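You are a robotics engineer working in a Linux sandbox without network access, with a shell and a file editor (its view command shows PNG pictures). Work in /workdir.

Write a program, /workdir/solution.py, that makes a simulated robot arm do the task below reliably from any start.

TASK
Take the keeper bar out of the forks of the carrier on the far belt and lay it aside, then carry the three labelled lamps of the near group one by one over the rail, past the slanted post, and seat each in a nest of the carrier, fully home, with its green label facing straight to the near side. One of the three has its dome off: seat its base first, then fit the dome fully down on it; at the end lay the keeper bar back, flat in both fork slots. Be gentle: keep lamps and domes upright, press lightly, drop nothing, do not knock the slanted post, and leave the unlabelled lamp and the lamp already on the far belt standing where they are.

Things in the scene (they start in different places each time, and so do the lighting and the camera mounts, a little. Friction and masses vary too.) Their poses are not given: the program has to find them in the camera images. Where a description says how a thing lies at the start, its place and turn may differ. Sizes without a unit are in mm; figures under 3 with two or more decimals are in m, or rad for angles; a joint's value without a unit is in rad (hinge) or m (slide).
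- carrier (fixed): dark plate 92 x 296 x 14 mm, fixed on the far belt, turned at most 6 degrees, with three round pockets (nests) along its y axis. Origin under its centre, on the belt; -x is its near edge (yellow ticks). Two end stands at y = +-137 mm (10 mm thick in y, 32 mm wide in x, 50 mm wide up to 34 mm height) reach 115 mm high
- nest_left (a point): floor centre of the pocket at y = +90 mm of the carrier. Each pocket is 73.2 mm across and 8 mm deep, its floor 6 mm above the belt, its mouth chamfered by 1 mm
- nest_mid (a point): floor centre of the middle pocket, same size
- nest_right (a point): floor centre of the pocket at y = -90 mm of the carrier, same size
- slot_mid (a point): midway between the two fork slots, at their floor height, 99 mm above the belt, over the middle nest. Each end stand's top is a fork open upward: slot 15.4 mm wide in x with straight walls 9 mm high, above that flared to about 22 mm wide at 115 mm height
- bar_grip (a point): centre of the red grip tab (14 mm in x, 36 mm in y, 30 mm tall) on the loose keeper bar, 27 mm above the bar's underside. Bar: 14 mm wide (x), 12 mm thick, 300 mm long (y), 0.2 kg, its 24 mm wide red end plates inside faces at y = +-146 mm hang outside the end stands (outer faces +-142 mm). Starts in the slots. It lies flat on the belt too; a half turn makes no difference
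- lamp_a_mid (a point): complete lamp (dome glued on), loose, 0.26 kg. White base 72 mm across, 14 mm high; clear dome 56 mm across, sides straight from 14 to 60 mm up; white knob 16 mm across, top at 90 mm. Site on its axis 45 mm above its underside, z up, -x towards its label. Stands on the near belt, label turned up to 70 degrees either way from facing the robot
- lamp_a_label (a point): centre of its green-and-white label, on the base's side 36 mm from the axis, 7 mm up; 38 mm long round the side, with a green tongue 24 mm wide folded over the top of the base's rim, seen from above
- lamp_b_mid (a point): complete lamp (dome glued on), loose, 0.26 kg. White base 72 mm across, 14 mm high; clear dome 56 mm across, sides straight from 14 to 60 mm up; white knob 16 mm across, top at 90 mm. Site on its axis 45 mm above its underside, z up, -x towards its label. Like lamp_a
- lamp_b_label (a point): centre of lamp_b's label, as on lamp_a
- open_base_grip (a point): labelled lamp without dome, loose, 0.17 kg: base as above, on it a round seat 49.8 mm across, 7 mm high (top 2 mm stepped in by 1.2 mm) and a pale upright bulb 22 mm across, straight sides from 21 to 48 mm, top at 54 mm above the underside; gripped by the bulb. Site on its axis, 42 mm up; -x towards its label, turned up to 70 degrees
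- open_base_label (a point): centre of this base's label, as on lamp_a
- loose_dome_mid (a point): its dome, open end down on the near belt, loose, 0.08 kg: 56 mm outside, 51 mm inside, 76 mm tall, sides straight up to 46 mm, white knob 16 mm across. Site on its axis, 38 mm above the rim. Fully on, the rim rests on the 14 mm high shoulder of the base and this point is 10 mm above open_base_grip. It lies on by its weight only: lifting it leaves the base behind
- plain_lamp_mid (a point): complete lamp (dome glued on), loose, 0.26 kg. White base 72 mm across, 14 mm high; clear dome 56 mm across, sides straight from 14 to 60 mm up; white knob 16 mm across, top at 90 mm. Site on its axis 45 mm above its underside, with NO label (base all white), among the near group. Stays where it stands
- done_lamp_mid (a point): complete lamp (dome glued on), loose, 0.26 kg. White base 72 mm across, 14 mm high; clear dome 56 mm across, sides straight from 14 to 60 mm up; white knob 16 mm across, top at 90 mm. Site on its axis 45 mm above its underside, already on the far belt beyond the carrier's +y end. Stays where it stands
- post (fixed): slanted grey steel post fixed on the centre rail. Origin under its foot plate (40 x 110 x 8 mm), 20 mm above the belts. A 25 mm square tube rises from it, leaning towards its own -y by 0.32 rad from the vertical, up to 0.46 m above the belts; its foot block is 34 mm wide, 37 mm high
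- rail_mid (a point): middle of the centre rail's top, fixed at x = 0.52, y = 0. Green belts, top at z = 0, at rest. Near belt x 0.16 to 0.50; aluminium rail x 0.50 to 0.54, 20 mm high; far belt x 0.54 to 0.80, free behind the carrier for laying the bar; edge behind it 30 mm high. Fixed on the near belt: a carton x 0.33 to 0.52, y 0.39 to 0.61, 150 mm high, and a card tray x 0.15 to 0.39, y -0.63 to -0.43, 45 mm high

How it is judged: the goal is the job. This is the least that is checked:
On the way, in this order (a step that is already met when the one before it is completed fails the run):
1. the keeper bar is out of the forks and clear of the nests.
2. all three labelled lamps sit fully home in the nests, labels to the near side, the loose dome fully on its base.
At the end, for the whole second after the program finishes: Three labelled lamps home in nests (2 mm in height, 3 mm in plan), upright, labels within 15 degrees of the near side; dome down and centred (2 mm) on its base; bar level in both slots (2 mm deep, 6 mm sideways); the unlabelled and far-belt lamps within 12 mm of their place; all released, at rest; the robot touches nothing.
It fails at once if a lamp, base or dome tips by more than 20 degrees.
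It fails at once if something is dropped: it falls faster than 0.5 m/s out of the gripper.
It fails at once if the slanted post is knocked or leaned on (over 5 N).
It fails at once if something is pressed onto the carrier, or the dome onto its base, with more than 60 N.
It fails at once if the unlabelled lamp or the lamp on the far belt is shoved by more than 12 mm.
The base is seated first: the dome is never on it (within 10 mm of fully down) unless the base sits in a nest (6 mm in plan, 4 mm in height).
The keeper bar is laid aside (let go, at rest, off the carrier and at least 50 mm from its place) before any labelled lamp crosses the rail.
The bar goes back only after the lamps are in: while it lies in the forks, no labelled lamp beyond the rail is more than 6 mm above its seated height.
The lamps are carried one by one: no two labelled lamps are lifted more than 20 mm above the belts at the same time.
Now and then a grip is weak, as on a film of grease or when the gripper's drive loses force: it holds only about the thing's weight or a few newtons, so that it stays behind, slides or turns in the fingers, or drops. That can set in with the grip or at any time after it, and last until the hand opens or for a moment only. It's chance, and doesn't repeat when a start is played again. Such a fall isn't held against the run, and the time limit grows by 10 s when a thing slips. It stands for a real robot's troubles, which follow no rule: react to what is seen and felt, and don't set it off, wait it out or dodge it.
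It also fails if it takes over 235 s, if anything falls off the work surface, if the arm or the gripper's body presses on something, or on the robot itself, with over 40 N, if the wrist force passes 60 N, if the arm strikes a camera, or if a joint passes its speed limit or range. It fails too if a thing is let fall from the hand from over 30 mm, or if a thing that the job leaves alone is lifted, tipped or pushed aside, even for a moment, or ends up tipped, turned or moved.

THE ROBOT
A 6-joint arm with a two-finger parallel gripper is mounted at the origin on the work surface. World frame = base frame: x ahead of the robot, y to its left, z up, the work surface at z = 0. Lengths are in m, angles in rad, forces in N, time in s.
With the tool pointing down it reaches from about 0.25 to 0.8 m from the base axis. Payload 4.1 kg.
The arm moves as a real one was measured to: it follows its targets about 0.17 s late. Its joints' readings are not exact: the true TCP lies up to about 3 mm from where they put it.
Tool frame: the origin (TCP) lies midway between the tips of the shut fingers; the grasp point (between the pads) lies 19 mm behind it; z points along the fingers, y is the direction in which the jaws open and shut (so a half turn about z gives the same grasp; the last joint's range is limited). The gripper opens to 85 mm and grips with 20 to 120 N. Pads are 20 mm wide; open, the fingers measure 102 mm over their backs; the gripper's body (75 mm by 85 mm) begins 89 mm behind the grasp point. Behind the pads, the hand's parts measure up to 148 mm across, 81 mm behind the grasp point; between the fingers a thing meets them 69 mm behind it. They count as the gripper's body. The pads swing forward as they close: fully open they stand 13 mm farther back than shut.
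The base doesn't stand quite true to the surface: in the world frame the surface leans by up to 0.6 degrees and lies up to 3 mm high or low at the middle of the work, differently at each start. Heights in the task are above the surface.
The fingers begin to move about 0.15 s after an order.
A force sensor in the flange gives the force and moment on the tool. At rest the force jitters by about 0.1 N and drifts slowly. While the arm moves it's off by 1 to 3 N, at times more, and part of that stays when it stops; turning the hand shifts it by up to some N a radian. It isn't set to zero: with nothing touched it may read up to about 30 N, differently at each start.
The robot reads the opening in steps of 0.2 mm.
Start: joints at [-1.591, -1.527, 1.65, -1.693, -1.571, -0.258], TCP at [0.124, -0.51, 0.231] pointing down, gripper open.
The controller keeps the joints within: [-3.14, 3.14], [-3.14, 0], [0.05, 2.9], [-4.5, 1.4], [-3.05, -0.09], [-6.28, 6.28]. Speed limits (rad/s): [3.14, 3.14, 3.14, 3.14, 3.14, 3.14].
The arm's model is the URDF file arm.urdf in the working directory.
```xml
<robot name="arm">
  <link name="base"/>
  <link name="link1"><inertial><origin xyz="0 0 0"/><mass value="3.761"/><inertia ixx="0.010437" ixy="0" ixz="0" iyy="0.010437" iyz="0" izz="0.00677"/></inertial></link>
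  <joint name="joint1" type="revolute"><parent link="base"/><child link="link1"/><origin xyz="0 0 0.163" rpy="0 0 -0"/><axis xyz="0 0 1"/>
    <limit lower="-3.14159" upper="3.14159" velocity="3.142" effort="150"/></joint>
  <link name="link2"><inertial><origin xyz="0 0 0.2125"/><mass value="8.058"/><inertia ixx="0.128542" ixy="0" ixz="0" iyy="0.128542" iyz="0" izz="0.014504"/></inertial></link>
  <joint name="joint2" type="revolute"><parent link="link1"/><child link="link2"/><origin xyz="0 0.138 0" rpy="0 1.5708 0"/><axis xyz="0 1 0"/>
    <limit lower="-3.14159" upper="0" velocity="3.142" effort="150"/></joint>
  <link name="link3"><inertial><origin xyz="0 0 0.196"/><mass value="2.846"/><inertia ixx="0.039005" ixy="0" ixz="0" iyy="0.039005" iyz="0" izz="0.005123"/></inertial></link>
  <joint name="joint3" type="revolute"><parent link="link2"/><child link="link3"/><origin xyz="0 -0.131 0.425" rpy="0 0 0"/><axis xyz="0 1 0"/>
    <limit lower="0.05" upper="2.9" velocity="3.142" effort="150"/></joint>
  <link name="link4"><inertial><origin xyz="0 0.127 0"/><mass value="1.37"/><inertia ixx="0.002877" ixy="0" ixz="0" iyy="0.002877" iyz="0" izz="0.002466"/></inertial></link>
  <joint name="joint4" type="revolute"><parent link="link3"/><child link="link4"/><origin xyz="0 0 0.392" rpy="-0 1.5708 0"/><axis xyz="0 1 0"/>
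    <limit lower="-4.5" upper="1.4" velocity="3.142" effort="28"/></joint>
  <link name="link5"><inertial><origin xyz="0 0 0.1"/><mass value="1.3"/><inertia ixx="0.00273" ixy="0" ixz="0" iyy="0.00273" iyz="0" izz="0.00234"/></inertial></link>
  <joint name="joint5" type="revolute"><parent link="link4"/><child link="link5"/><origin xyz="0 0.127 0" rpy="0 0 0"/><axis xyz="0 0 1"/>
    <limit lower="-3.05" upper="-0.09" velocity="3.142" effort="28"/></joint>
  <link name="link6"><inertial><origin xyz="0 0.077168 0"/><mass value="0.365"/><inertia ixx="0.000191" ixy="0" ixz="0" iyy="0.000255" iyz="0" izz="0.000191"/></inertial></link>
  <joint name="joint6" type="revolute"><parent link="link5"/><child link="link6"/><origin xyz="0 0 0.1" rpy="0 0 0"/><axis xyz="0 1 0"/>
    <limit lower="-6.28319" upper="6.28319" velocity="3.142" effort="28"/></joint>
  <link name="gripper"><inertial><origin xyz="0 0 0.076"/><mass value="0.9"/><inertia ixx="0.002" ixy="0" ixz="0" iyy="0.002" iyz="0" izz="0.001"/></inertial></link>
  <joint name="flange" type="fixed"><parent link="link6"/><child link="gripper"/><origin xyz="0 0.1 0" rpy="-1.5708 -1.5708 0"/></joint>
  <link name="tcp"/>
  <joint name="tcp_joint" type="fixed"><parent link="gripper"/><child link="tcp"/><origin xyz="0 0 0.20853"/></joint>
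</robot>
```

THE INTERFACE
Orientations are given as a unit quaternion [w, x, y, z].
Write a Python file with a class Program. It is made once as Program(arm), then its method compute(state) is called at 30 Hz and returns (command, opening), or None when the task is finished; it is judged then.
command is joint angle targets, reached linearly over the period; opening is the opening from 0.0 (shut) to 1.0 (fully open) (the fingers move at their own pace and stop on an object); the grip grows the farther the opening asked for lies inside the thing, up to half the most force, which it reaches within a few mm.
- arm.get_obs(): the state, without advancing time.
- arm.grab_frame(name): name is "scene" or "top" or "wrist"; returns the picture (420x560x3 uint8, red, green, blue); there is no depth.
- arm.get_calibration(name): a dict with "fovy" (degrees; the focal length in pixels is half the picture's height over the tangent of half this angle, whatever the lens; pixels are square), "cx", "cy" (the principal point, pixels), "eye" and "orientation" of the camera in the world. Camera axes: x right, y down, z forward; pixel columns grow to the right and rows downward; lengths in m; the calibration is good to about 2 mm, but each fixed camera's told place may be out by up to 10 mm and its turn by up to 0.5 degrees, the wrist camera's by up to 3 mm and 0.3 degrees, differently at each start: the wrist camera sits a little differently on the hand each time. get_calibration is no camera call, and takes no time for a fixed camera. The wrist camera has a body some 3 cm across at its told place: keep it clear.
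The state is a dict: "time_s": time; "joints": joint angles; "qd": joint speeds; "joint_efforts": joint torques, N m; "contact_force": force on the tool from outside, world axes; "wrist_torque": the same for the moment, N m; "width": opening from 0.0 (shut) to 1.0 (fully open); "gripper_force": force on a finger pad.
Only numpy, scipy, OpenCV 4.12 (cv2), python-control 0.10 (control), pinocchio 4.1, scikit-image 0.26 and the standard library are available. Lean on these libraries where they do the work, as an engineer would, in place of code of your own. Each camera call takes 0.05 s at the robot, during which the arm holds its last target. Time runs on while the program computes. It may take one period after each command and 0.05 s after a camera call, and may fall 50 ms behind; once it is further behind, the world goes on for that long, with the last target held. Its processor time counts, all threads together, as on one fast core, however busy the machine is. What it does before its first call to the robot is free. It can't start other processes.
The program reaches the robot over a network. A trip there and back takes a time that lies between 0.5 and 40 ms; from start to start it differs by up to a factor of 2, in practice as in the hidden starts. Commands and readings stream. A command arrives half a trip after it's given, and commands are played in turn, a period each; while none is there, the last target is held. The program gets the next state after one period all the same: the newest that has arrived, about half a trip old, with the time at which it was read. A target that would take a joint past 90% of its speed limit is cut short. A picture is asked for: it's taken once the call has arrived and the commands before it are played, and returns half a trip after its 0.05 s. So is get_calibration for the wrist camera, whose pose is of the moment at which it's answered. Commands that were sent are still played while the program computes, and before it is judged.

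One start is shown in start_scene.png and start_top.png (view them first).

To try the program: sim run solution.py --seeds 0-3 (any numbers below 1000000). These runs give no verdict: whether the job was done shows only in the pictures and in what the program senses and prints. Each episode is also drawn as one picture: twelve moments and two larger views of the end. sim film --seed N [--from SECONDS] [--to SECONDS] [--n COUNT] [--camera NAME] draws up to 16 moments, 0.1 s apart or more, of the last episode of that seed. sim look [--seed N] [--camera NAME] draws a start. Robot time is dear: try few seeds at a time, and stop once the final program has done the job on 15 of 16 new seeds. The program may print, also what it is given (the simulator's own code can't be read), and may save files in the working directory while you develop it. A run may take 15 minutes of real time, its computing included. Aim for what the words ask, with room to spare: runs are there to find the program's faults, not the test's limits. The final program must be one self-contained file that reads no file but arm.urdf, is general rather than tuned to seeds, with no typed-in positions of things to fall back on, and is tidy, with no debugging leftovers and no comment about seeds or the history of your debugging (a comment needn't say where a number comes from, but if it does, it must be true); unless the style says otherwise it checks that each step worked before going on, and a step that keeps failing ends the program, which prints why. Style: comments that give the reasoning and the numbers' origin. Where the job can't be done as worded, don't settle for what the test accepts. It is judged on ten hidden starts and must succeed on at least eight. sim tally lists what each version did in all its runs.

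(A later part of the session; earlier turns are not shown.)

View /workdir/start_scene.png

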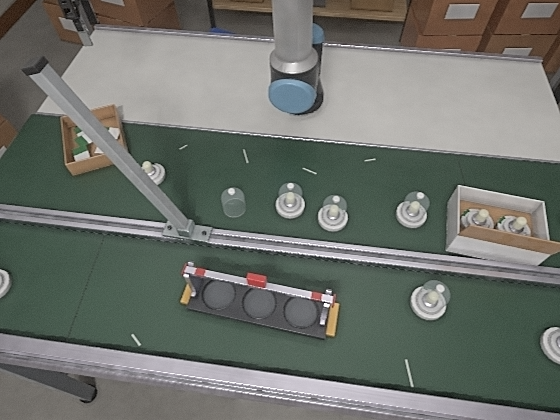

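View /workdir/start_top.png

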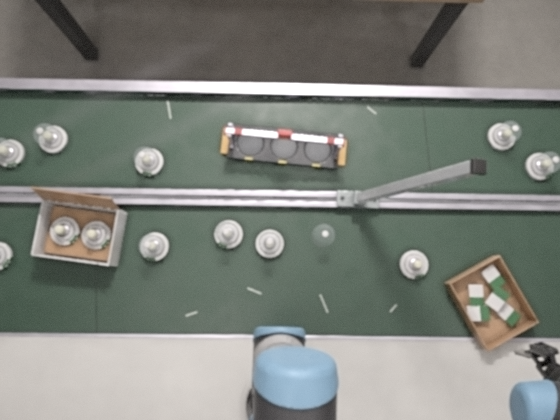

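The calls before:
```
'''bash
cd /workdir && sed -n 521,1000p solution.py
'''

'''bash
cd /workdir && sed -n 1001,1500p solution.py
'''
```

```text
    return Block(frame @ transform(np.eye(3), (low + high) / 2), (high - low) / 2, radius, margin)


FIXTURES = [
    block((0.50, 0.54), (-1, 1), (0, 0.02)),                    # rail
    block((0.80, 0.84), (-1, 1), (0, 0.03)),                    # edge behind the far belt
    block((0.33, 0.52), (0.39, 0.61), (0, 0.15)),               # carton
    block((0.15, 0.39), (-0.63, -0.43), (0, 0.045)),            # card tray
]


@dataclass(frozen=True)
class Kind:
    outline: object
    channel: str
    width: float        # between the pads
    grip: float         # height of the pads' centres over the underside
    carry: float        # height of the underside on the way
    depth: float        # of the fit: nest, seat or fork
    solids: tuple       # (half x, half y, radius, height) of each part

    def spread(self, plan, height, lean, yaw):
        """How far a fit may stray from its start. A round outline says nothing of the yaw."""
        return np.array([plan, plan, height, lean, lean, yaw if self is BAR else 1e-6])


# Grips: the finger tips reach 19 mm below the pads' centres. On a lamp they cover the top
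# 27 mm of the straight side; on the loose dome they stay above the rail; on the bulb 6 mm
# over the seat; on the tab they stay above the carrier's plate.
# Carrying: low, so that a thing that is lost has not far to fall; yet so high that one that
# has slid to the finger tips about clears the rail (the dome: the bulb; the bar: the
# forks), and that the fingers pass over one that has fallen.
LAMP = Kind(lamp_outline, "grey", 0.056, grip=0.052, carry=0.062, depth=0.008,
            solids=((0, 0, 0.036, 0.014), (0, 0, 0.028, 0.074), (0, 0, 0.016, 0.090)))
BASE = Kind(open_base_outline, "cream", 0.022, grip=0.046, carry=0.048, depth=0.008,
            solids=((0, 0, 0.036, 0.014), (0, 0, 0.011, 0.054)))
DOME = Kind(dome_outline, "grey", 0.056, grip=0.042, carry=0.084, depth=0.007,
            solids=((0, 0, 0.028, 0.060), (0, 0, 0.016, 0.076)))
BAR = Kind(bar_outline, "red", 0.014, grip=0.035, carry=0.140, depth=0.016,
           solids=((0.012, 0.150, 0, 0.012), (0.007, 0.018, 0, 0.042)))


@dataclass(eq=False)
class Thing:
    name: str
    kind: Kind
    pose: np.ndarray
    views: tuple = ()   # taken since it last moved

    def blocks(self):
        return [block((-x, x), (-y, y), (0, height), frame_of(self.pose), radius, margin=0.004)
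                for x, y, radius, height in self.kind.solids]

    def hull(self):
        """Points round the bottom and top of each part, in the thing's frame."""
        ring = spokes(20)
        return np.vstack([np.clip(1.5 * ring, -1, 1) * [x, y, 0] + radius * ring + z * EZ
                          for x, y, radius, height in self.kind.solids for z in (0, height)])

    @property
    def loose_gap(self):
        """The opening for going down over it and for letting go: 9 mm free on each side."""
        return self.kind.width + 0.018

    def hand_for(self, pose, turn, pitch):
        """The hand pose that grips it at `pose`, with the hand's yaw `turn` from its own."""
        rotation = hand_rotation(np.array([0, 0, 0, turn, pitch, 0]))
        tcp = self.kind.grip * EZ + rotation[:, 2] * (PAD_BEHIND_TCP + pad_retreat(self.kind.width))
        return hand_of(frame_of(pose) @ transform(rotation, tcp), pose[5] + turn)


def hand_balls(gap):
    """Balls (x, y, z, radius) in the tool frame that cover the hand, camera and last links.

    Between the widths that the task gives, the shape is an estimate.
    """
    tip, half = pad_retreat(gap), gap / 2
    finger = [(x, half + 0.004, tip + back, 0.006) for x in (-0.005, 0.005) for back in (0.005, 0.017, 0.029)]
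    finger += [(0, half + 0.008, tip + 0.042, 0.012), (0, half + 0.010, tip + 0.058, 0.015),
               (0, 0.030 + 0.6 * half, 0.084, 0.016), (0, 0.046 + 0.3 * half, 0.100, 0.016),
               (0, 0.008 + 0.5 * half, 0.080, 0.020), (0, 0.035, 0.112, 0.020),
               (0.0175, 0.0225, 0.115, 0.022), (-0.0175, 0.0225, 0.115, 0.022)]
    balls = [(x, side * y, -back, radius) for x, y, back, radius in finger for side in (-1, 1)]
    balls += [(0, 0, -back, 0.048) for back in (0.14, 0.175, 0.21, 0.245, 0.28)]
    return np.array(balls + [(0, 0, -0.3085, 0.060), (0.067, 0, -0.189, 0.026)])   # wrist, camera


def arm_balls(hands, rotations):
    """Centres of balls, 50 mm in radius, along the wrist links and the end of the forearm.

    They follow from the hand pose by the offsets in arm.urdf; the radius is an estimate.
    The wrist juts out some 0.19 m to the right of the tool, level with the post's top.
    """
    wrist = hands[:, :3] - 0.3085 * rotations[:, :, 2]
    heading = np.arctan2(wrist[:, 1], wrist[:, 0]) - np.arcsin(0.134 / np.hypot(wrist[:, 0], wrist[:, 1]))
    ahead, left = bearing(heading), bearing(heading + np.pi / 2)
    fifth = np.cross(rotations[:, :, 2], left)
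    corner = wrist - 0.1 * fifth / np.linalg.norm(fifth, axis=1, keepdims=True)
    centres = [(wrist + corner) / 2] + [corner - out * left for out in (0, 0.035, 0.07, 0.105, 0.14)]
    centres += [corner - 0.127 * left - back * ahead for back in (0.04, 0.08, 0.12)]
    return np.stack(centres, 1)


ROOMY = 0.04    # more clearance than this is of no further use


def clearance(hands, gap, blocks, load=None):
    """Least distance to the blocks, up to ROOMY, for each hand pose.

    `load` holds points of a carried thing, in the tool frame.
    """
    hands = np.atleast_2d(hands)
    rotations = hand_rotation(hands)
    balls = hand_balls(gap)
    if load is not None:
        balls = np.vstack([balls, np.c_[load, np.zeros(len(load))]])
    arm = arm_balls(hands, rotations)
    centres = np.hstack([hands[:, None, :3] + balls[:, :3] @ rotations.transpose(0, 2, 1), arm])
    radii = np.r_[balls[:, 3], np.full(arm.shape[1], 0.05)]
    # No ball is farther than this from its TCP, which rules most of them out at once.
    extent = np.linalg.norm(centres - hands[:, None, :3], axis=2).max(0) + radii
    least = np.full(centres.shape[:2], ROOMY)
    for obstacle in blocks:
        top = obstacle.frame[2, 3] + obstacle.half[2] + obstacle.margin + 0.01
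        near = obstacle.distance(hands[:, :3])[:, None] < extent + ROOMY
        near &= centres[..., 2] - radii < top + ROOMY
        least[near] = np.minimum(least[near], obstacle.distance(centres[near]) - radii[near.nonzero()[1]])
    return least.min(1)


def plan_path(start, goal, room):
    """Hand poses from start to goal that keep clear by the function `room`, or None.

    Straight if that is free; otherwise the cheapest way over a 1 cm grid in plan, along
    which the height and the angles change with the progress made.
    """
    at_ends = room(np.array([start, goal])).min()
    straight = np.linspace(start, goal, 60)
    if room(straight).min() >= min(0.015, at_ends - 0.001):
        return straight

    def hands_at(places):
        gone, left = (np.linalg.norm(places - end[:2], axis=1, keepdims=True) for end in (start, goal))
        return np.c_[places, start[2:] + (goal - start)[2:] * gone / (gone + left + 1e-9)]

    xs, ys = np.arange(0.24, 0.765, 0.01), np.arange(-0.46, 0.385, 0.01)
    places = grid(xs, ys)
    free = room(hands_at(places)).reshape(len(xs), len(ys))
    cost = 1 + (0.02 / np.maximum(free, 0.001)) ** 2 + 1e5 * np.maximum(-free, 0)
    ends = [np.unravel_index(np.linalg.norm(places - end[:2], axis=1).argmin(), free.shape)
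            for end in (start, goal)]
    cells = np.array(route_through_array(cost, *ends)[0])
    line = np.vstack([start[:2], np.c_[xs[cells[:, 0]], ys[cells[:, 1]]][1:-1], goal[:2]])
    line = ndimage.zoom(line, (5, 1), order=1, mode="nearest")
    # Mirrored through its ends, the line keeps them while its corners are rounded.
    line = np.pad(line, ((30, 30), (0, 0)), "reflect", reflect_type="odd")
    path = hands_at(ndimage.gaussian_filter1d(line, 7, axis=0)[30:-30])
    return path if room(path).min() >= min(0.003, at_ends - 0.001) else None


# ------------------------------------------------------------------------------- robot

class Robot:
    """Motion and touch. The methods that move are generators that yield once a period."""

    def __init__(self, arm):
        self.kinematics = Kinematics()
        self.arm = arm
        self.state = arm.get_obs()
        self.joints = np.array(self.state["joints"])
        self.camera = WristCamera(arm.get_calibration("wrist"), self.kinematics, self.joints)
        # With the tool down, its yaw is the first joint's angle less the last one's.
        self.hand = hand_of(self.tool(), self.joints[0] - self.joints[5])
        self.gap = FULL_GAP
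        self.holding = False        # a move is broken off if the thing is lost,
        self.needs_firm = False     # or already if the grip weakens

    def command(self):
        self.joints = self.kinematics.inverse(hand_frame(self.hand), self.joints)
        return self.joints, self.gap / FULL_GAP

    def tool(self):
        return self.kinematics.forward(self.state["joints"])

    def force(self):
        return np.array(self.state["contact_force"])

    def wait(self, seconds):
        for _ in range(round(seconds / PERIOD)):
            yield

    def settle(self):
        """Wait until the arm, which lags its target, has come to rest to about 0.1 mm."""
        yield from self.wait(0.2)
        for _ in range(12):
            before = np.array(self.state["joints"])
            yield from self.wait(2 * PERIOD)
            if np.abs(self.state["joints"] - before).max() < 2e-4:
                return

    def look(self):
        yield from self.settle()
        picture = self.arm.grab_frame("wrist")
        yield
        return View(picture, self.camera, np.array(self.state["joints"]))

    def check_grip(self):
        """Sound grips were measured at over 20 N. Empty fingers close to where they are told."""
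        force, spare = self.state["gripper_force"], self.state["width"] * FULL_GAP - self.gap
        if self.holding and force < 0.05 and spare < 0.0008:
            raise Slip("it has left the fingers")
        if self.holding and self.needs_firm and force < 18:
            raise Slip(f"the grip is down to {force:.1f} N")

    def follow(self, path, speed):
        """Run along hand poses from rest to rest; `speed` is the mean, the peak is half more."""
        steps = np.diff(path, axis=0)
        # A mean of 1.2 rad/s in yaw keeps the last joint well inside its limit.
        rates = np.array([speed, speed, speed, 1.2, 0.4, 0.4])
        times = np.r_[0, np.cumsum(np.linalg.norm(steps / rates, axis=1) + 1e-9)]
        # Short moves are limited by an acceleration of 1 m/s^2 instead.
        length = np.linalg.norm(steps[:, :3], axis=1).sum()
        count = int(np.ceil(max(times[-1], np.sqrt(6 * length), 0.1) / PERIOD))
        sent, forces = [self.hand], [self.force()]
        for share in np.arange(1, count + 1) / count:
            progress = times[-1] * share ** 2 * (3 - 2 * share)
            self.hand = np.array([np.interp(progress, times, column) for column in path.T])
            yield
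            sent.append(self.hand)
            forces.append(self.force())
            self.check_grip()
            # Moving and turning shift the reading by a few N; 12 N within 0.5 s is a touch,
            # unless it is a support falling away as the hand rises.
            change = forces[-1] - forces[-15:][0]
            if np.linalg.norm(np.r_[change[:2], max(change[2], -0.4 * change[2])]) > 12:
                for self.hand in reversed(sent[-12:-4] or sent[:1]):
                    yield
                raise Trouble("the hand met something on its way")

    def move(self, goal, speed=0.15):
        yield from self.follow(np.array([self.hand, goal]), speed)

    def squeeze(self, gap):
        """Work the fingers slowly. The hand makes up for the pads' swing, which would
        otherwise press the thing down with up to 15 N (measured)."""
        start, retreat = self.hand, pad_retreat(self.gap)
        for self.gap in np.linspace(self.gap, gap, 10):
            self.hand = start + (retreat - pad_retreat(self.gap)) * UP
            yield

    def grip(self, width):
        """Close gently; asking for 3 mm less than the width gives about 35 N (measured)."""
        self.gap = width + 0.004
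        yield from self.wait(0.15)
        for self.gap in np.linspace(self.gap, width, 7):
            yield
        yield from self.squeeze(width - 0.003)
        yield from self.wait(0.3)
        if self.state["gripper_force"] < 25:    # the loose dome gives less some ways round
            yield from self.squeeze(width - 0.004)
            yield from self.wait(0.2)
        self.holding = self.needs_firm = True

    def release(self, width, gap):
        self.holding = False
        yield from self.squeeze(width)
        self.gap = gap
        yield from self.wait(0.4)

    def lower(self, home, depth):
        """Lower the held thing by touch; True if the TCP gets down to the height `home`.

        The arm gives about 1 mm for 15 N and lags, so a touch at 20 mm/s peaks near 20 N
        and one at 5 mm/s near 8 N. The slow pace is kept for the last `depth`, where a
        touch is expected. Then it presses with up to 10 N, giving way sideways so that
        a chamfer can lead the thing in.
        """
        yield from self.settle()
        zero, quick, stalled = self.force(), True, 0
        for _ in range(round(15 / PERIOD)):
            push, height = self.force() - zero, self.tool()[2, 3]
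            if quick and push[2] > 4:
                self.hand = at_height(self.hand, height)    # take back the target's lead
            quick = quick and push[2] <= 4 and self.hand[2] > home + depth + 0.002
            # Sideways forces count only in contact, and beyond 0.7 N of the sensor's own error.
            sideways = (push[:2] - np.clip(push[:2], -0.7, 0.7)) * (push[2] > 2)
            aside = 0.0004 * sideways
            stalled = stalled + PERIOD if push[2] > 7 else 0
            patience = 1.5 if np.abs(sideways).max() > 0.5 else 0.6
            if stalled > patience or height < home + (0.0015 if push[2] > 4 else -0.0035):
                break
            down = 0.02 if quick else 0.005 if push[2] < 3 else 0.0002 * (10 - push[2])
            self.hand = self.hand + np.r_[aside, -down, 0, 0, 0] * PERIOD
            yield
            self.check_grip()
        self.hand = at_height(self.hand, height - 0.0002)
        return height < home + 0.002


# -------------------------------------------------------------------------------- task

HOVER = 0.125       # TCP height for looking: the open tips clear the 115 mm stands by 23 mm
OVER_BAR = 0.165    # and here the bar's tab, 141 mm high in the forks, by 37 mm
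OVER_ALL = 0.140    # for a carried thing that finds no way between the others
TRIES = 5
# Shares of an outline that must be matched. True matches mostly gave over 0.7 and clutter
# up to about 0.4, so a wide search needs more; glare can leave only a dome's knob.
SURE, SEEN, GLIMPSED = 0.55, 0.4, 0.2
# Where a thing that has caught on an edge is tried next. Play and chamfer take in errors
# of about 1 mm, so the rings lie about that far apart.
NUDGES = np.vstack([np.zeros(3), 0.0012 * spokes(6)[[0, 2, 4, 1, 3, 5]], 0.0022 * spokes(12)[1::2]])

Grasp = namedtuple("Grasp", "yaw turn pitch merit room")


class Program:
    def __init__(self, arm):
        self.arm = arm
        self.robot = Robot(arm)
        self.things = []
        self.carrier = self.post_top = None
        self.carrier_views = []
        self.held = None        # the thing in the fingers,
        self.in_hand = None     # its frame in the tool's,
        self.match = None       # how well its outline matched there,
        self.route = None       # and the path it is carried along
        self.steps = self.job()

    def compute(self, state):
        self.robot.state = state
        try:
            next(self.steps)
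        except StopIteration:
            return None
        except (GiveUp, Trouble) as reason:
            self.say(f"giving up: {reason}")
            return None
        return self.robot.command()

    def say(self, text):
        print(f"{self.robot.state['time_s']:6.1f} s  {text}")

    def job(self):
        bar, base, dome, lamps = yield from self.survey()
        # The bar as found shows where the slots are better than the plate, 85 mm below, does.
        slots = np.linalg.inv(frame_of(self.carrier)) @ frame_of(bar.pose)
        slots[1:3, 3] = 0, SLOT_FLOOR
        # Aside is 100 mm behind the nests, or less to keep the bar's ends off the belt's edge.
        behind = min(0.10, 0.778 - self.carrier[0] - 0.15 * abs(self.carrier[5]))
        yield from self.transfer(bar, self.on_carrier(behind, 0, 0), self.lay_down, self.is_aside)
        yield from self.measure_nests()
        for thing, nest in self.assign_nests(base, lamps):
            yield from self.transfer(thing, self.nest(nest), self.seat, self.is_home)
            if thing is base:
                centre = apply(frame_of(base.pose), SHOULDER * EZ)
                seat = np.r_[centre[:2], self.nest(nest)[2:]] + SHOULDER * UP
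                yield from self.transfer(dome, seat, self.seat, self.is_home)
        yield from self.transfer(bar, pose_of(frame_of(self.carrier) @ slots), self.seat, self.is_home)
        self.say("the job is done")

    # ---- the scene as far as it is known

    def on_carrier(self, x, y, z):
        return np.r_[apply(frame_of(self.carrier), np.array([x, y, z])), self.carrier[3:]]

    def nest(self, name):
        return self.on_carrier(0, NEST_Y[name], NEST_FLOOR)

    def post_blocks(self):
        foot = np.array([RAIL_X, self.post_top[1] + 0.44 * np.tan(POST_LEAN), 0.02])
        tube = self.post_top - foot
        along = transform(Rotation.align_vectors(tube, EZ)[0].as_matrix(), foot + tube / 2)
        level = transform(np.eye(3), foot)
        # 18 mm reaches the square tube's corners; the margins are for the top camera's error.
        return [Block(along, EZ * np.linalg.norm(tube) / 2, radius=0.018, margin=0.010),
                block((-0.02, 0.02), (-0.055, 0.055), (0, 0.008), level, margin=0.005),
                block((-0.017, 0.017), (-0.03, 0.02), (0, 0.037), level, margin=0.008)]

    def blocks(self, without=None):
        carrier = frame_of(self.carrier)
        # The plate is lengthened to take in the yellow stops at its ends.
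        plate = block((-0.046, 0.046), (-0.17, 0.17), (0, PLATE_TOP), carrier)
        stands = [block((-half, half), (y - 0.005, y + 0.005), (0, top), carrier)
                  for y in (-0.137, 0.137) for half, top in ((0.016, 0.115), (0.025, 0.034))]
        loose = [part for thing in self.things if thing is not without for part in thing.blocks()]
        return FIXTURES + self.post_blocks() + [plate] + stands + loose

    def travel(self, goal):
        """Take the open hand to a pose, over the things and round the post."""
        robot, blocks = self.robot, self.blocks()
        for height in (0.0, HOVER, OVER_BAR + 0.02):
            start, end = (at_height(hand, max(hand[2], height)) for hand in (robot.hand, goal))
            path = plan_path(start, end, lambda hands: clearance(hands, FULL_GAP, blocks))
            if path is not None:
                break
        else:
            raise GiveUp("there is no free way for the hand")
        if start[2] > robot.hand[2]:
            yield from robot.move(start)
        yield from robot.follow(path, 0.3)
        if end[2] > goal[2]:
            yield from robot.move(goal)

    def look_from(self, hand):
        yield from self.travel(hand)
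        return (yield from self.robot.look())

    # ---- finding things

    def survey(self):
        """Find everything; returns the bar, the open base, its dome and the two other lamps."""
        top = View(self.arm.grab_frame("top"), Camera(self.arm.get_calibration("top")))
        # The near belt between the tray and the carton, and the far belt beyond the carrier.
        near = grid(np.arange(0.19, 0.49, 0.004), np.arange(-0.42, 0.39, 0.004))
        rough = best_places(top, base_outline, near, 4)
        near = near[np.linalg.norm(near[:, None] - rough, axis=2).min(1) > 0.06]
        x, y = find_tab(top)
        far = grid(np.arange(0.56, 0.78, 0.004), np.arange(y + 0.2, y + 0.5, 0.004))
        group = [Thing("lamp", LAMP, upright(*place)) for place in rough]
        dome = Thing("dome", DOME, upright(*best_places(top, dome_outline, near, 1, full=0.1)[0]))
        bar = Thing("bar", BAR, upright(x, y, SLOT_FLOOR))
        far_lamp = Thing("far lamp", LAMP, upright(*best_places(top, base_outline, far, 1)[0]))
        self.things = group + [dome, bar, far_lamp]
        self.carrier, self.post_top = upright(x, y), find_post_top(top)

        # Seen aslant and mostly along the belt, a dome stands out against the belt.
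        yaw = np.radians(-120)
        for thing in sorted(group + [dome], key=lambda thing: thing.pose[1]):
            place = thing.pose[:3] + 0.08 * bearing(yaw)
            thing.views = ((yield from self.look_from(np.r_[place[:2], HOVER, yaw, 0, 0])),)
        # Turning the hand shows the camera's offset from its axis; shifting it shows its roll.
        for dx, dy, yaw in ((0, 0.05, -90), (0.05, 0.02, -180), (-0.04, 0.03, -270), (0, 0, -270)):
            hand = np.array([x + dx, y + dy, OVER_BAR, np.radians(yaw), 0, 0])
            self.carrier_views.append((yield from self.look_from(hand)))
        self.calibrate()
        bar.pose, bar.views = self.on_carrier(0, 0, SLOT_FLOOR), tuple(self.carrier_views)

        seen = [self.locate(thing, 0.03, outline=base_outline) for thing in group]
        if not (all(seen) and self.locate(dome, 0.03, GLIMPSED) and self.locate(bar, 0.006)):
            raise GiveUp("the wrist camera does not find what the top camera showed")
        # The top camera is out by about as much for the post as for the lamps.
        self.post_top[:2] += np.mean([thing.pose[:2] for thing in group] - rough, 0)

        def dome_score(thing):
            pose = thing.pose
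            return outline_scores(thing.views[0], lamp_top_outline, "grey", pose, pose[None, :2])[0]

        labelled = [thing for thing in group if read_label(thing.views[0], thing.pose)[1] > 0.3]
        if len(labelled) != 3:
            raise GiveUp(f"{len(labelled)} labelled lamps were seen instead of three")
        base, *lamps = sorted(labelled, key=dome_score)
        base.name, base.kind = "open base", BASE
        return bar, base, dome, lamps

    def calibrate(self):
        self.carrier, quality = fit_carrier(self.carrier_views, self.carrier, self.robot.camera)
        if quality < SEEN:
            raise GiveUp("the wrist camera cannot make out the carrier")
        # The same joint angles now mean a slightly different pose.
        self.robot.hand = hand_of(self.robot.kinematics.forward(self.robot.joints), self.robot.hand[3])

    def measure_nests(self):
        """Close views of the bare nests, from about where the camera will be when seating."""
        for y, yaw in ((-0.03, -270), (0.045, -270), (0.03, -90)):
            hand = np.r_[self.on_carrier(0, y, 0.05)[:3], self.carrier[5] + np.radians(yaw), 0, 0]
            self.carrier_views.append((yield from self.look_from(hand)))
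        self.calibrate()

    def outline_at(self, thing, pose):
        """Over a white base, the dome's faint rim is lost."""
        over_base = any(other.kind is BASE and np.linalg.norm(other.pose[:2] - pose[:2]) < 0.03
                        for other in self.things)
        return dome_top_outline if thing.kind is DOME and over_base else thing.kind.outline

    def locate(self, thing, radius, needed=SEEN, outline=None, leaning=False):
        """Fit a thing to its views, starting within `radius` of where it was; True if found."""
        kind, view = thing.kind, thing.views[-1]
        outline = outline or self.outline_at(thing, thing.pose)
        # Standing things lean about as much as the surface; a low base shows its lean poorly.
        lean = 0.05 if leaning else 0.003 if outline in (base_outline, open_base_outline) else 0.008
```

```text
        spread = kind.spread(plan=0.005, height=0.008 if leaning else 0.002, lean=lean, yaw=0.03)
        pose = search(view, outline, kind.channel, [thing.pose], radius)
        pose, quality = fit(thing.views, outline, kind.channel, pose, spread)
        if quality < needed:
            return False
        if kind in (LAMP, BASE):
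            yaw, cover = read_label(view, pose)
            pose[5] = yaw if cover > 0.3 else pose[5]
        thing.pose = pose
        return True

    def find_fallen(self, thing):
        """Search widely for a thing that may stand on, or lean from, the plate, rail or forks."""
        kind, view, last = thing.kind, thing.views[-1], thing.pose
        outline = kind.outline
        if kind is BAR:
            heights, turns, radius = (0, PLATE_TOP, SLOT_FLOOR, 0.115), np.radians(range(-12, 13, 2)), 0.04
            taken = []
        else:
            heights, turns, radius = (0, 0.007, 0.014, 0.021), [0], 0.08
            taken = [other.pose[:2] for other in self.things if other is not thing
                     and other.kind is not BAR and (kind, other.kind) != (DOME, BASE)]
        leans = sorted(grid(*2 * [np.arange(-0.36, 0.37, 0.06)]), key=np.linalg.norm)
        leans = [lean for lean in leans if np.linalg.norm(lean) < 0.37]
        spread = kind.spread(plan=0.005, height=0.008, lean=0.05, yaw=0.03)
        fits = []
        # One view cannot tell the height, so each is tried and both views decide.
        for z in heights:
            poses = [upright(*last[:2], z, last[5] + turn) for turn in turns]
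            level = search(view, outline, kind.channel, poses, radius, taken)
            poses = [np.r_[level[:3], lean, level[5]] for lean in leans]
            tilted = search(view, outline, kind.channel, poses, 0.014)
            fits += [fit(thing.views, outline, kind.channel, pose, spread) for pose in (level, tilted)]
        thing.pose = max(fits, key=lambda result: result[1])[0]
        # A lean is taken for noise if it is under 2 degrees or there is nothing to lean from.
        hull = apply(frame_of(thing.pose), thing.hull())
        propped = min(other.distance(hull).min() for other in self.blocks(without=thing)) < 0.005
        leaning = propped and np.hypot(*thing.pose[3:5]) > 0.035
        thing.pose[3:5] *= leaning
        return self.locate(thing, 0.002, SURE, leaning=leaning) and thing.pose[2] > self.carrier[2] - 0.008

    def inspect(self, thing, target, in_place):
        """Look at a thing that was let go or lost, from two sides; True if it is in place."""
        robot = self.robot
        above = yield from robot.look()
        # The second view is 60 mm away, by preference where the fingers do not hide the thing.
        steps = 0.06 * bearing(robot.hand[3] + np.radians([130, -130, 180, 0]))
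        sides = robot.hand + np.c_[steps, np.zeros_like(steps)]
        room = np.minimum(clearance(sides, FULL_GAP, self.blocks()), 0.015)
        room += np.minimum(clearance(sides, FULL_GAP, self.post_blocks()), 0.03)
        thing.views = ((yield from self.look_from(sides[room.argmax()])), above)
        if self.locate(thing, 0.004, leaning=thing.kind is BASE) and in_place(thing, target):
            return True
        if not self.find_fallen(thing):
            raise GiveUp(f"the {thing.name} is not standing anywhere near where it was last held")
        return in_place(thing, target)

    def is_home(self, thing, target):
        """A thing that rests on the edge of its fit is 5 mm or more too high, on one side at least."""
        x, y, z, lean_x, lean_y, yaw = pose_of(np.linalg.inv(frame_of(target)) @ frame_of(thing.pose))
        if thing.kind is BAR:   # judged at the forks
            return abs(x) + 0.137 * abs(yaw) < 0.003 and abs(y) < 0.005 and z + 0.137 * abs(lean_x) < 0.002
        facing = thing.kind is DOME or abs(yaw) < np.radians(6)
        lean = np.hypot(lean_x, lean_y)     # read to about 0.01, on the open base only to 0.03
        level = lean < (0.06 if thing.kind is BASE else 0.04) and z + 0.036 * lean < 0.003
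        return np.hypot(x, y) < 0.002 and -0.004 < z < 0.002 and level and facing

    def is_aside(self, bar, _):
        ends = apply(np.linalg.inv(frame_of(self.carrier)) @ frame_of(bar.pose), 0.15 * np.array([EY, -EY]))
        return ends[:, 0].min() > 0.07 and ends[:, 2].max() < 0.007

    # ---- choosing grasps

    def choose_grasp(self, thing, target):
        """The hand's turn and pitch with the most room both here and at the target.

        In the carrier the jaws must open roughly across it. Leaning the hand about the
        jaws' axis leaves the thing upright and takes the wrist away from the post.
        """
        skews, pitches = ((0,), (0,)) if thing.kind is BAR else ((0, -15, 15, -30, 30), (0, -6, 6, -12, 12))
        # A dome has no front: any yaw will do for it.
        yaws = np.radians([0, -45, 45, -90, 90]) if thing.kind is DOME else [thing.pose[5]]
        options = list(product(yaws, np.radians([-270, -90]), np.radians(skews), np.radians(pitches)))
        hands = np.array([thing.hand_for(pose, side + skew, pitch) for yaw, side, skew, pitch in options
                          for pose in (np.r_[thing.pose[:5], yaw], target)])

        def room(blocks):
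            stages = [(rise, thing.loose_gap) for rise in (0, 0.03, 0.06)] + [(0.10, FULL_GAP)]
            least = np.min([clearance(hands + rise * UP, gap, blocks) for rise, gap in stages], 0)
            return least.reshape(-1, 2).min(1)

        # 12 mm is enough from things and 30 mm from the post; beyond that, prefer a square,
        # upright hand that has little turning to do.
        from_all, from_post = room(self.blocks(without=thing)), room(self.post_blocks())
        _, _, skews, pitches = np.array(options).T
        here, there = hands[::2, 3], hands[1::2, 3]
        merit = (np.minimum(from_all, 0.012) + 0.5 * np.minimum(from_post, 0.03)
                 - 0.005 * np.abs(skews) - 0.015 * np.abs(pitches)
                 - 0.0002 * np.abs(here - self.robot.hand[3]) - 0.0004 * np.abs(here - there))
        merit[here < np.radians(-310)] = -1     # the last joint would near the end of its range
        best = merit.argmax()
        yaw, side, skew, pitch = options[best]
        return Grasp(yaw, side + skew, pitch, merit[best], from_all[best])

    def assign_nests(self, base, lamps):
        """Who goes where. The open base, which takes two visits, is kept away from the post."""
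        things = [base] + lamps
        merit = {(thing, nest): self.choose_grasp(thing, self.nest(nest)).merit
                 - 0.002 * abs(thing.pose[1] - self.nest(nest)[1]) for thing in things for nest in NEST_Y}
        plans = [list(zip(things, nests)) for nests in permutations(NEST_Y) if nests[0] != "right"]
        best = max(plans, key=lambda plan: sum(merit[pair] for pair in plan))
        # Those in front of the carrier go first, which opens the way for the others.
        return sorted(best, key=lambda pair: abs(pair[0].pose[1] - self.carrier[1]))

    # ---- moving things

    def transfer(self, thing, target, put, in_place):
        """Bring a thing to `target`, starting over from wherever it is until it is seen there."""
        for _ in range(TRIES):
            try:
                yield from self.pick(thing, target)
                yield from self.carry(target)
                yield from put(target)
            except Trouble as trouble:
                self.say(f"{thing.name}: {trouble}")
                yield from self.set_down(target, put)
            yield from self.let_go()
            if (yield from self.inspect(thing, target, in_place)):
                self.say(f"{thing.name}: in place")
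                return
            self.say(f"{thing.name}: not in place")
        raise GiveUp(f"the {thing.name} is not in place after {TRIES} tries")

    def pick(self, thing, target):
        robot, kind = self.robot, thing.kind
        grasp = self.choose_grasp(thing, target)
        if grasp.room < -0.003:     # the blocks of things and post carry larger margins
            raise GiveUp(f"there is no room to grip the {thing.name}")
        thing.pose[5] = grasp.yaw

        def approach():
            """The gripping pose, and one above it on the thing's axis."""
            hand = thing.hand_for(thing.pose, grasp.turn, grasp.pitch)
            return hand, hand + max(HOVER - hand[2], 0.055) * np.r_[frame_of(thing.pose)[:3, 2], 0, 0, 0]

        thing.views += ((yield from self.look_from(approach()[1])),)
        if not self.locate(thing, 0.008, GLIMPSED if kind is DOME else SEEN):
            raise Trouble("it is not where it was")
        hand, above = approach()
        robot.gap = thing.loose_gap
        yield from robot.move(above)
        yield from robot.move(hand, 0.1)
        yield from robot.settle()
        yield from robot.grip(kind.width)
        # Closing may have shifted it, but it still stands at a known height.
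        view = yield from robot.look()
        spread = kind.spread(plan=0.0005, height=0.0002, lean=0.003, yaw=0.003)
        outline = self.outline_at(thing, thing.pose)
        pose, self.match = fit([view], outline, kind.channel, thing.pose, spread, (3, 2, 1.5))
        self.held, self.in_hand, self.route = thing, np.linalg.inv(robot.tool()) @ frame_of(pose), None
        robot.check_grip()

    def held_pose(self):
        return pose_of(self.robot.tool() @ self.in_hand)

    def hand_to_put(self, target):
        return hand_of(frame_of(target) @ np.linalg.inv(self.in_hand), -np.pi)

    def has_slid(self):
        """Look whether the thing has moved in the fingers; if so, note where it now is."""
        view = yield from self.robot.look()
        self.robot.check_grip()
        kind, expected = self.held.kind, self.held_pose()
        outline = self.outline_at(self.held, expected)
        unmoved = explained([match_edges(view, outline, kind.channel, expected, 2)], expected)
        if unmoved > min(0.6, 0.75 * self.match):
            return False

        # Between the pads it can slide down, and swing about the jaws' axis.
        frame, jaws = frame_of(expected), self.robot.tool()[:3, 1]
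        pads = apply(frame, kind.grip * EZ)
        swings = [pin.exp3(angle * jaws) for angle in np.radians(np.arange(-14, 15, 2))]
        guesses = [pose_of(transform(swing, pads - swing @ pads - slide * EZ) @ frame)
                   for swing in swings for slide in np.arange(-0.006, 0.028, 0.003)]
        guesses.sort(key=lambda pose: -outline_scores(view, outline, kind.channel, pose, pose[None, :2])[0])
        spread = kind.spread(plan=0.001, height=0.004, lean=0.02, yaw=0.01)
        fits = [fit([view], outline, kind.channel, pose, spread, (4, 2)) for pose in guesses[:6]]
        # A new background also spoils the match, so another pose must fit clearly better.
        pose, quality = max(fits, key=lambda result: result[1])
        change = np.abs(pose - expected)
        if quality < max(SEEN, unmoved + 0.2) or (change[:3].max() < 0.0015 and change[3:5].max() < 0.03):
            return False
        self.in_hand = np.linalg.inv(self.robot.tool()) @ frame_of(pose)
        return True

    def loaded_clearance(self, hands, gap=None):
        load = apply(self.in_hand, self.held.hull())
        return clearance(hands, gap or self.held.kind.width, self.blocks(without=self.held), load)

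    def carry(self, target):
        robot, thing = self.robot, self.held
        for height in (thing.kind.carry, OVER_ALL):
            start = robot.hand + (height - thing.pose[2]) * UP
            goal = self.hand_to_put(target) + (height - target[2]) * UP
            self.route = plan_path(start, goal, self.loaded_clearance)
            if self.route is not None:
                break
        else:
            raise GiveUp(f"there is no free way for the {thing.name}")
        # A first look with the thing just off the ground, where losing it does no harm.
        for stage in (robot.hand + 0.008 * UP, self.route[0]):
            yield from robot.move(stage, 0.1)
            if (yield from self.has_slid()):
                raise Slip("it slides in the fingers")
        yield from robot.follow(self.route, 0.15)

    def lay_down(self, target):
        robot = self.robot
        robot.needs_firm = False    # down is the best way to go, however weak the grip
        home = self.hand_to_put(target)
        # Had it slid by 35 mm it would be out of the fingers, so the way is free that far.
        yield from robot.move(at_height(home, min(robot.hand[2], home[2] + 0.035)), 0.1)
        yield from robot.lower(home[2], 0.003)

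    def seat(self, target):
        robot = self.robot
        robot.needs_firm = False
        if (yield from self.has_slid()):
            self.say(f"{self.held.name}: it has slid in the fingers; allowing for that")
        for nudge in NUDGES:
            if nudge.any():
                yield from robot.move(robot.hand + 0.003 * UP)
            home = self.hand_to_put(target) + np.r_[nudge, 0, 0, 0]
            yield from robot.move(at_height(home, robot.hand[2]))
            if (yield from robot.lower(home[2], self.held.kind.depth)):
                return
            # It may have stopped early only because it hangs lower than was thought.
            yield from self.has_slid()
            if self.held_pose()[2] < target[2] + 0.003:     # so far in that it settles when let go
                return
            self.say(f"{self.held.name}: caught on an edge")

    def set_down(self, target, put):
        """After trouble, bring what is still in the fingers to the nearest flat place on its route."""
        robot, route = self.robot, self.route
        if self.held is None or route is None:
            return
        robot.needs_firm = False
        hang = robot.tool()[2, 3] - self.held_pose()[2]
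        flat = self.loaded_clearance(route + (hang - route[:, 2:3]) * UP, self.held.loose_gap) > 0.006
        flat[[0, -1]] = True
        here = np.linalg.norm(route[:, :2] - robot.hand[:2], axis=1).argmin()
        there = min(np.flatnonzero(flat), key=lambda index: abs(index - here))
        try:
            robot.check_grip()
            if there != here:
                stretch = route[here:there + 1] if there > here else route[there:here + 1][::-1]
                yield from robot.follow(stretch, 0.15)
            if there == len(route) - 1:
                yield from put(target)
            else:
                ground = hang + (self.held.pose[2] if there == 0 else self.carrier[2])
                yield from robot.move(at_height(robot.hand, min(robot.hand[2], ground + 0.035)), 0.1)
                yield from robot.lower(ground, 0.003)
        except Slip:
            self.say(f"{self.held.name}: lost; looking for it")

    def let_go(self):
        robot, thing = self.robot, self.held
        if thing:
            thing.pose, self.held = self.held_pose(), None
            yield from robot.release(thing.kind.width, thing.loose_gap)
        yield from robot.move(at_height(robot.hand, np.clip(robot.hand[2] + 0.055, HOVER, OVER_BAR + 0.01)))
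        robot.gap = FULL_GAP
        yield from robot.wait(0.4)
```

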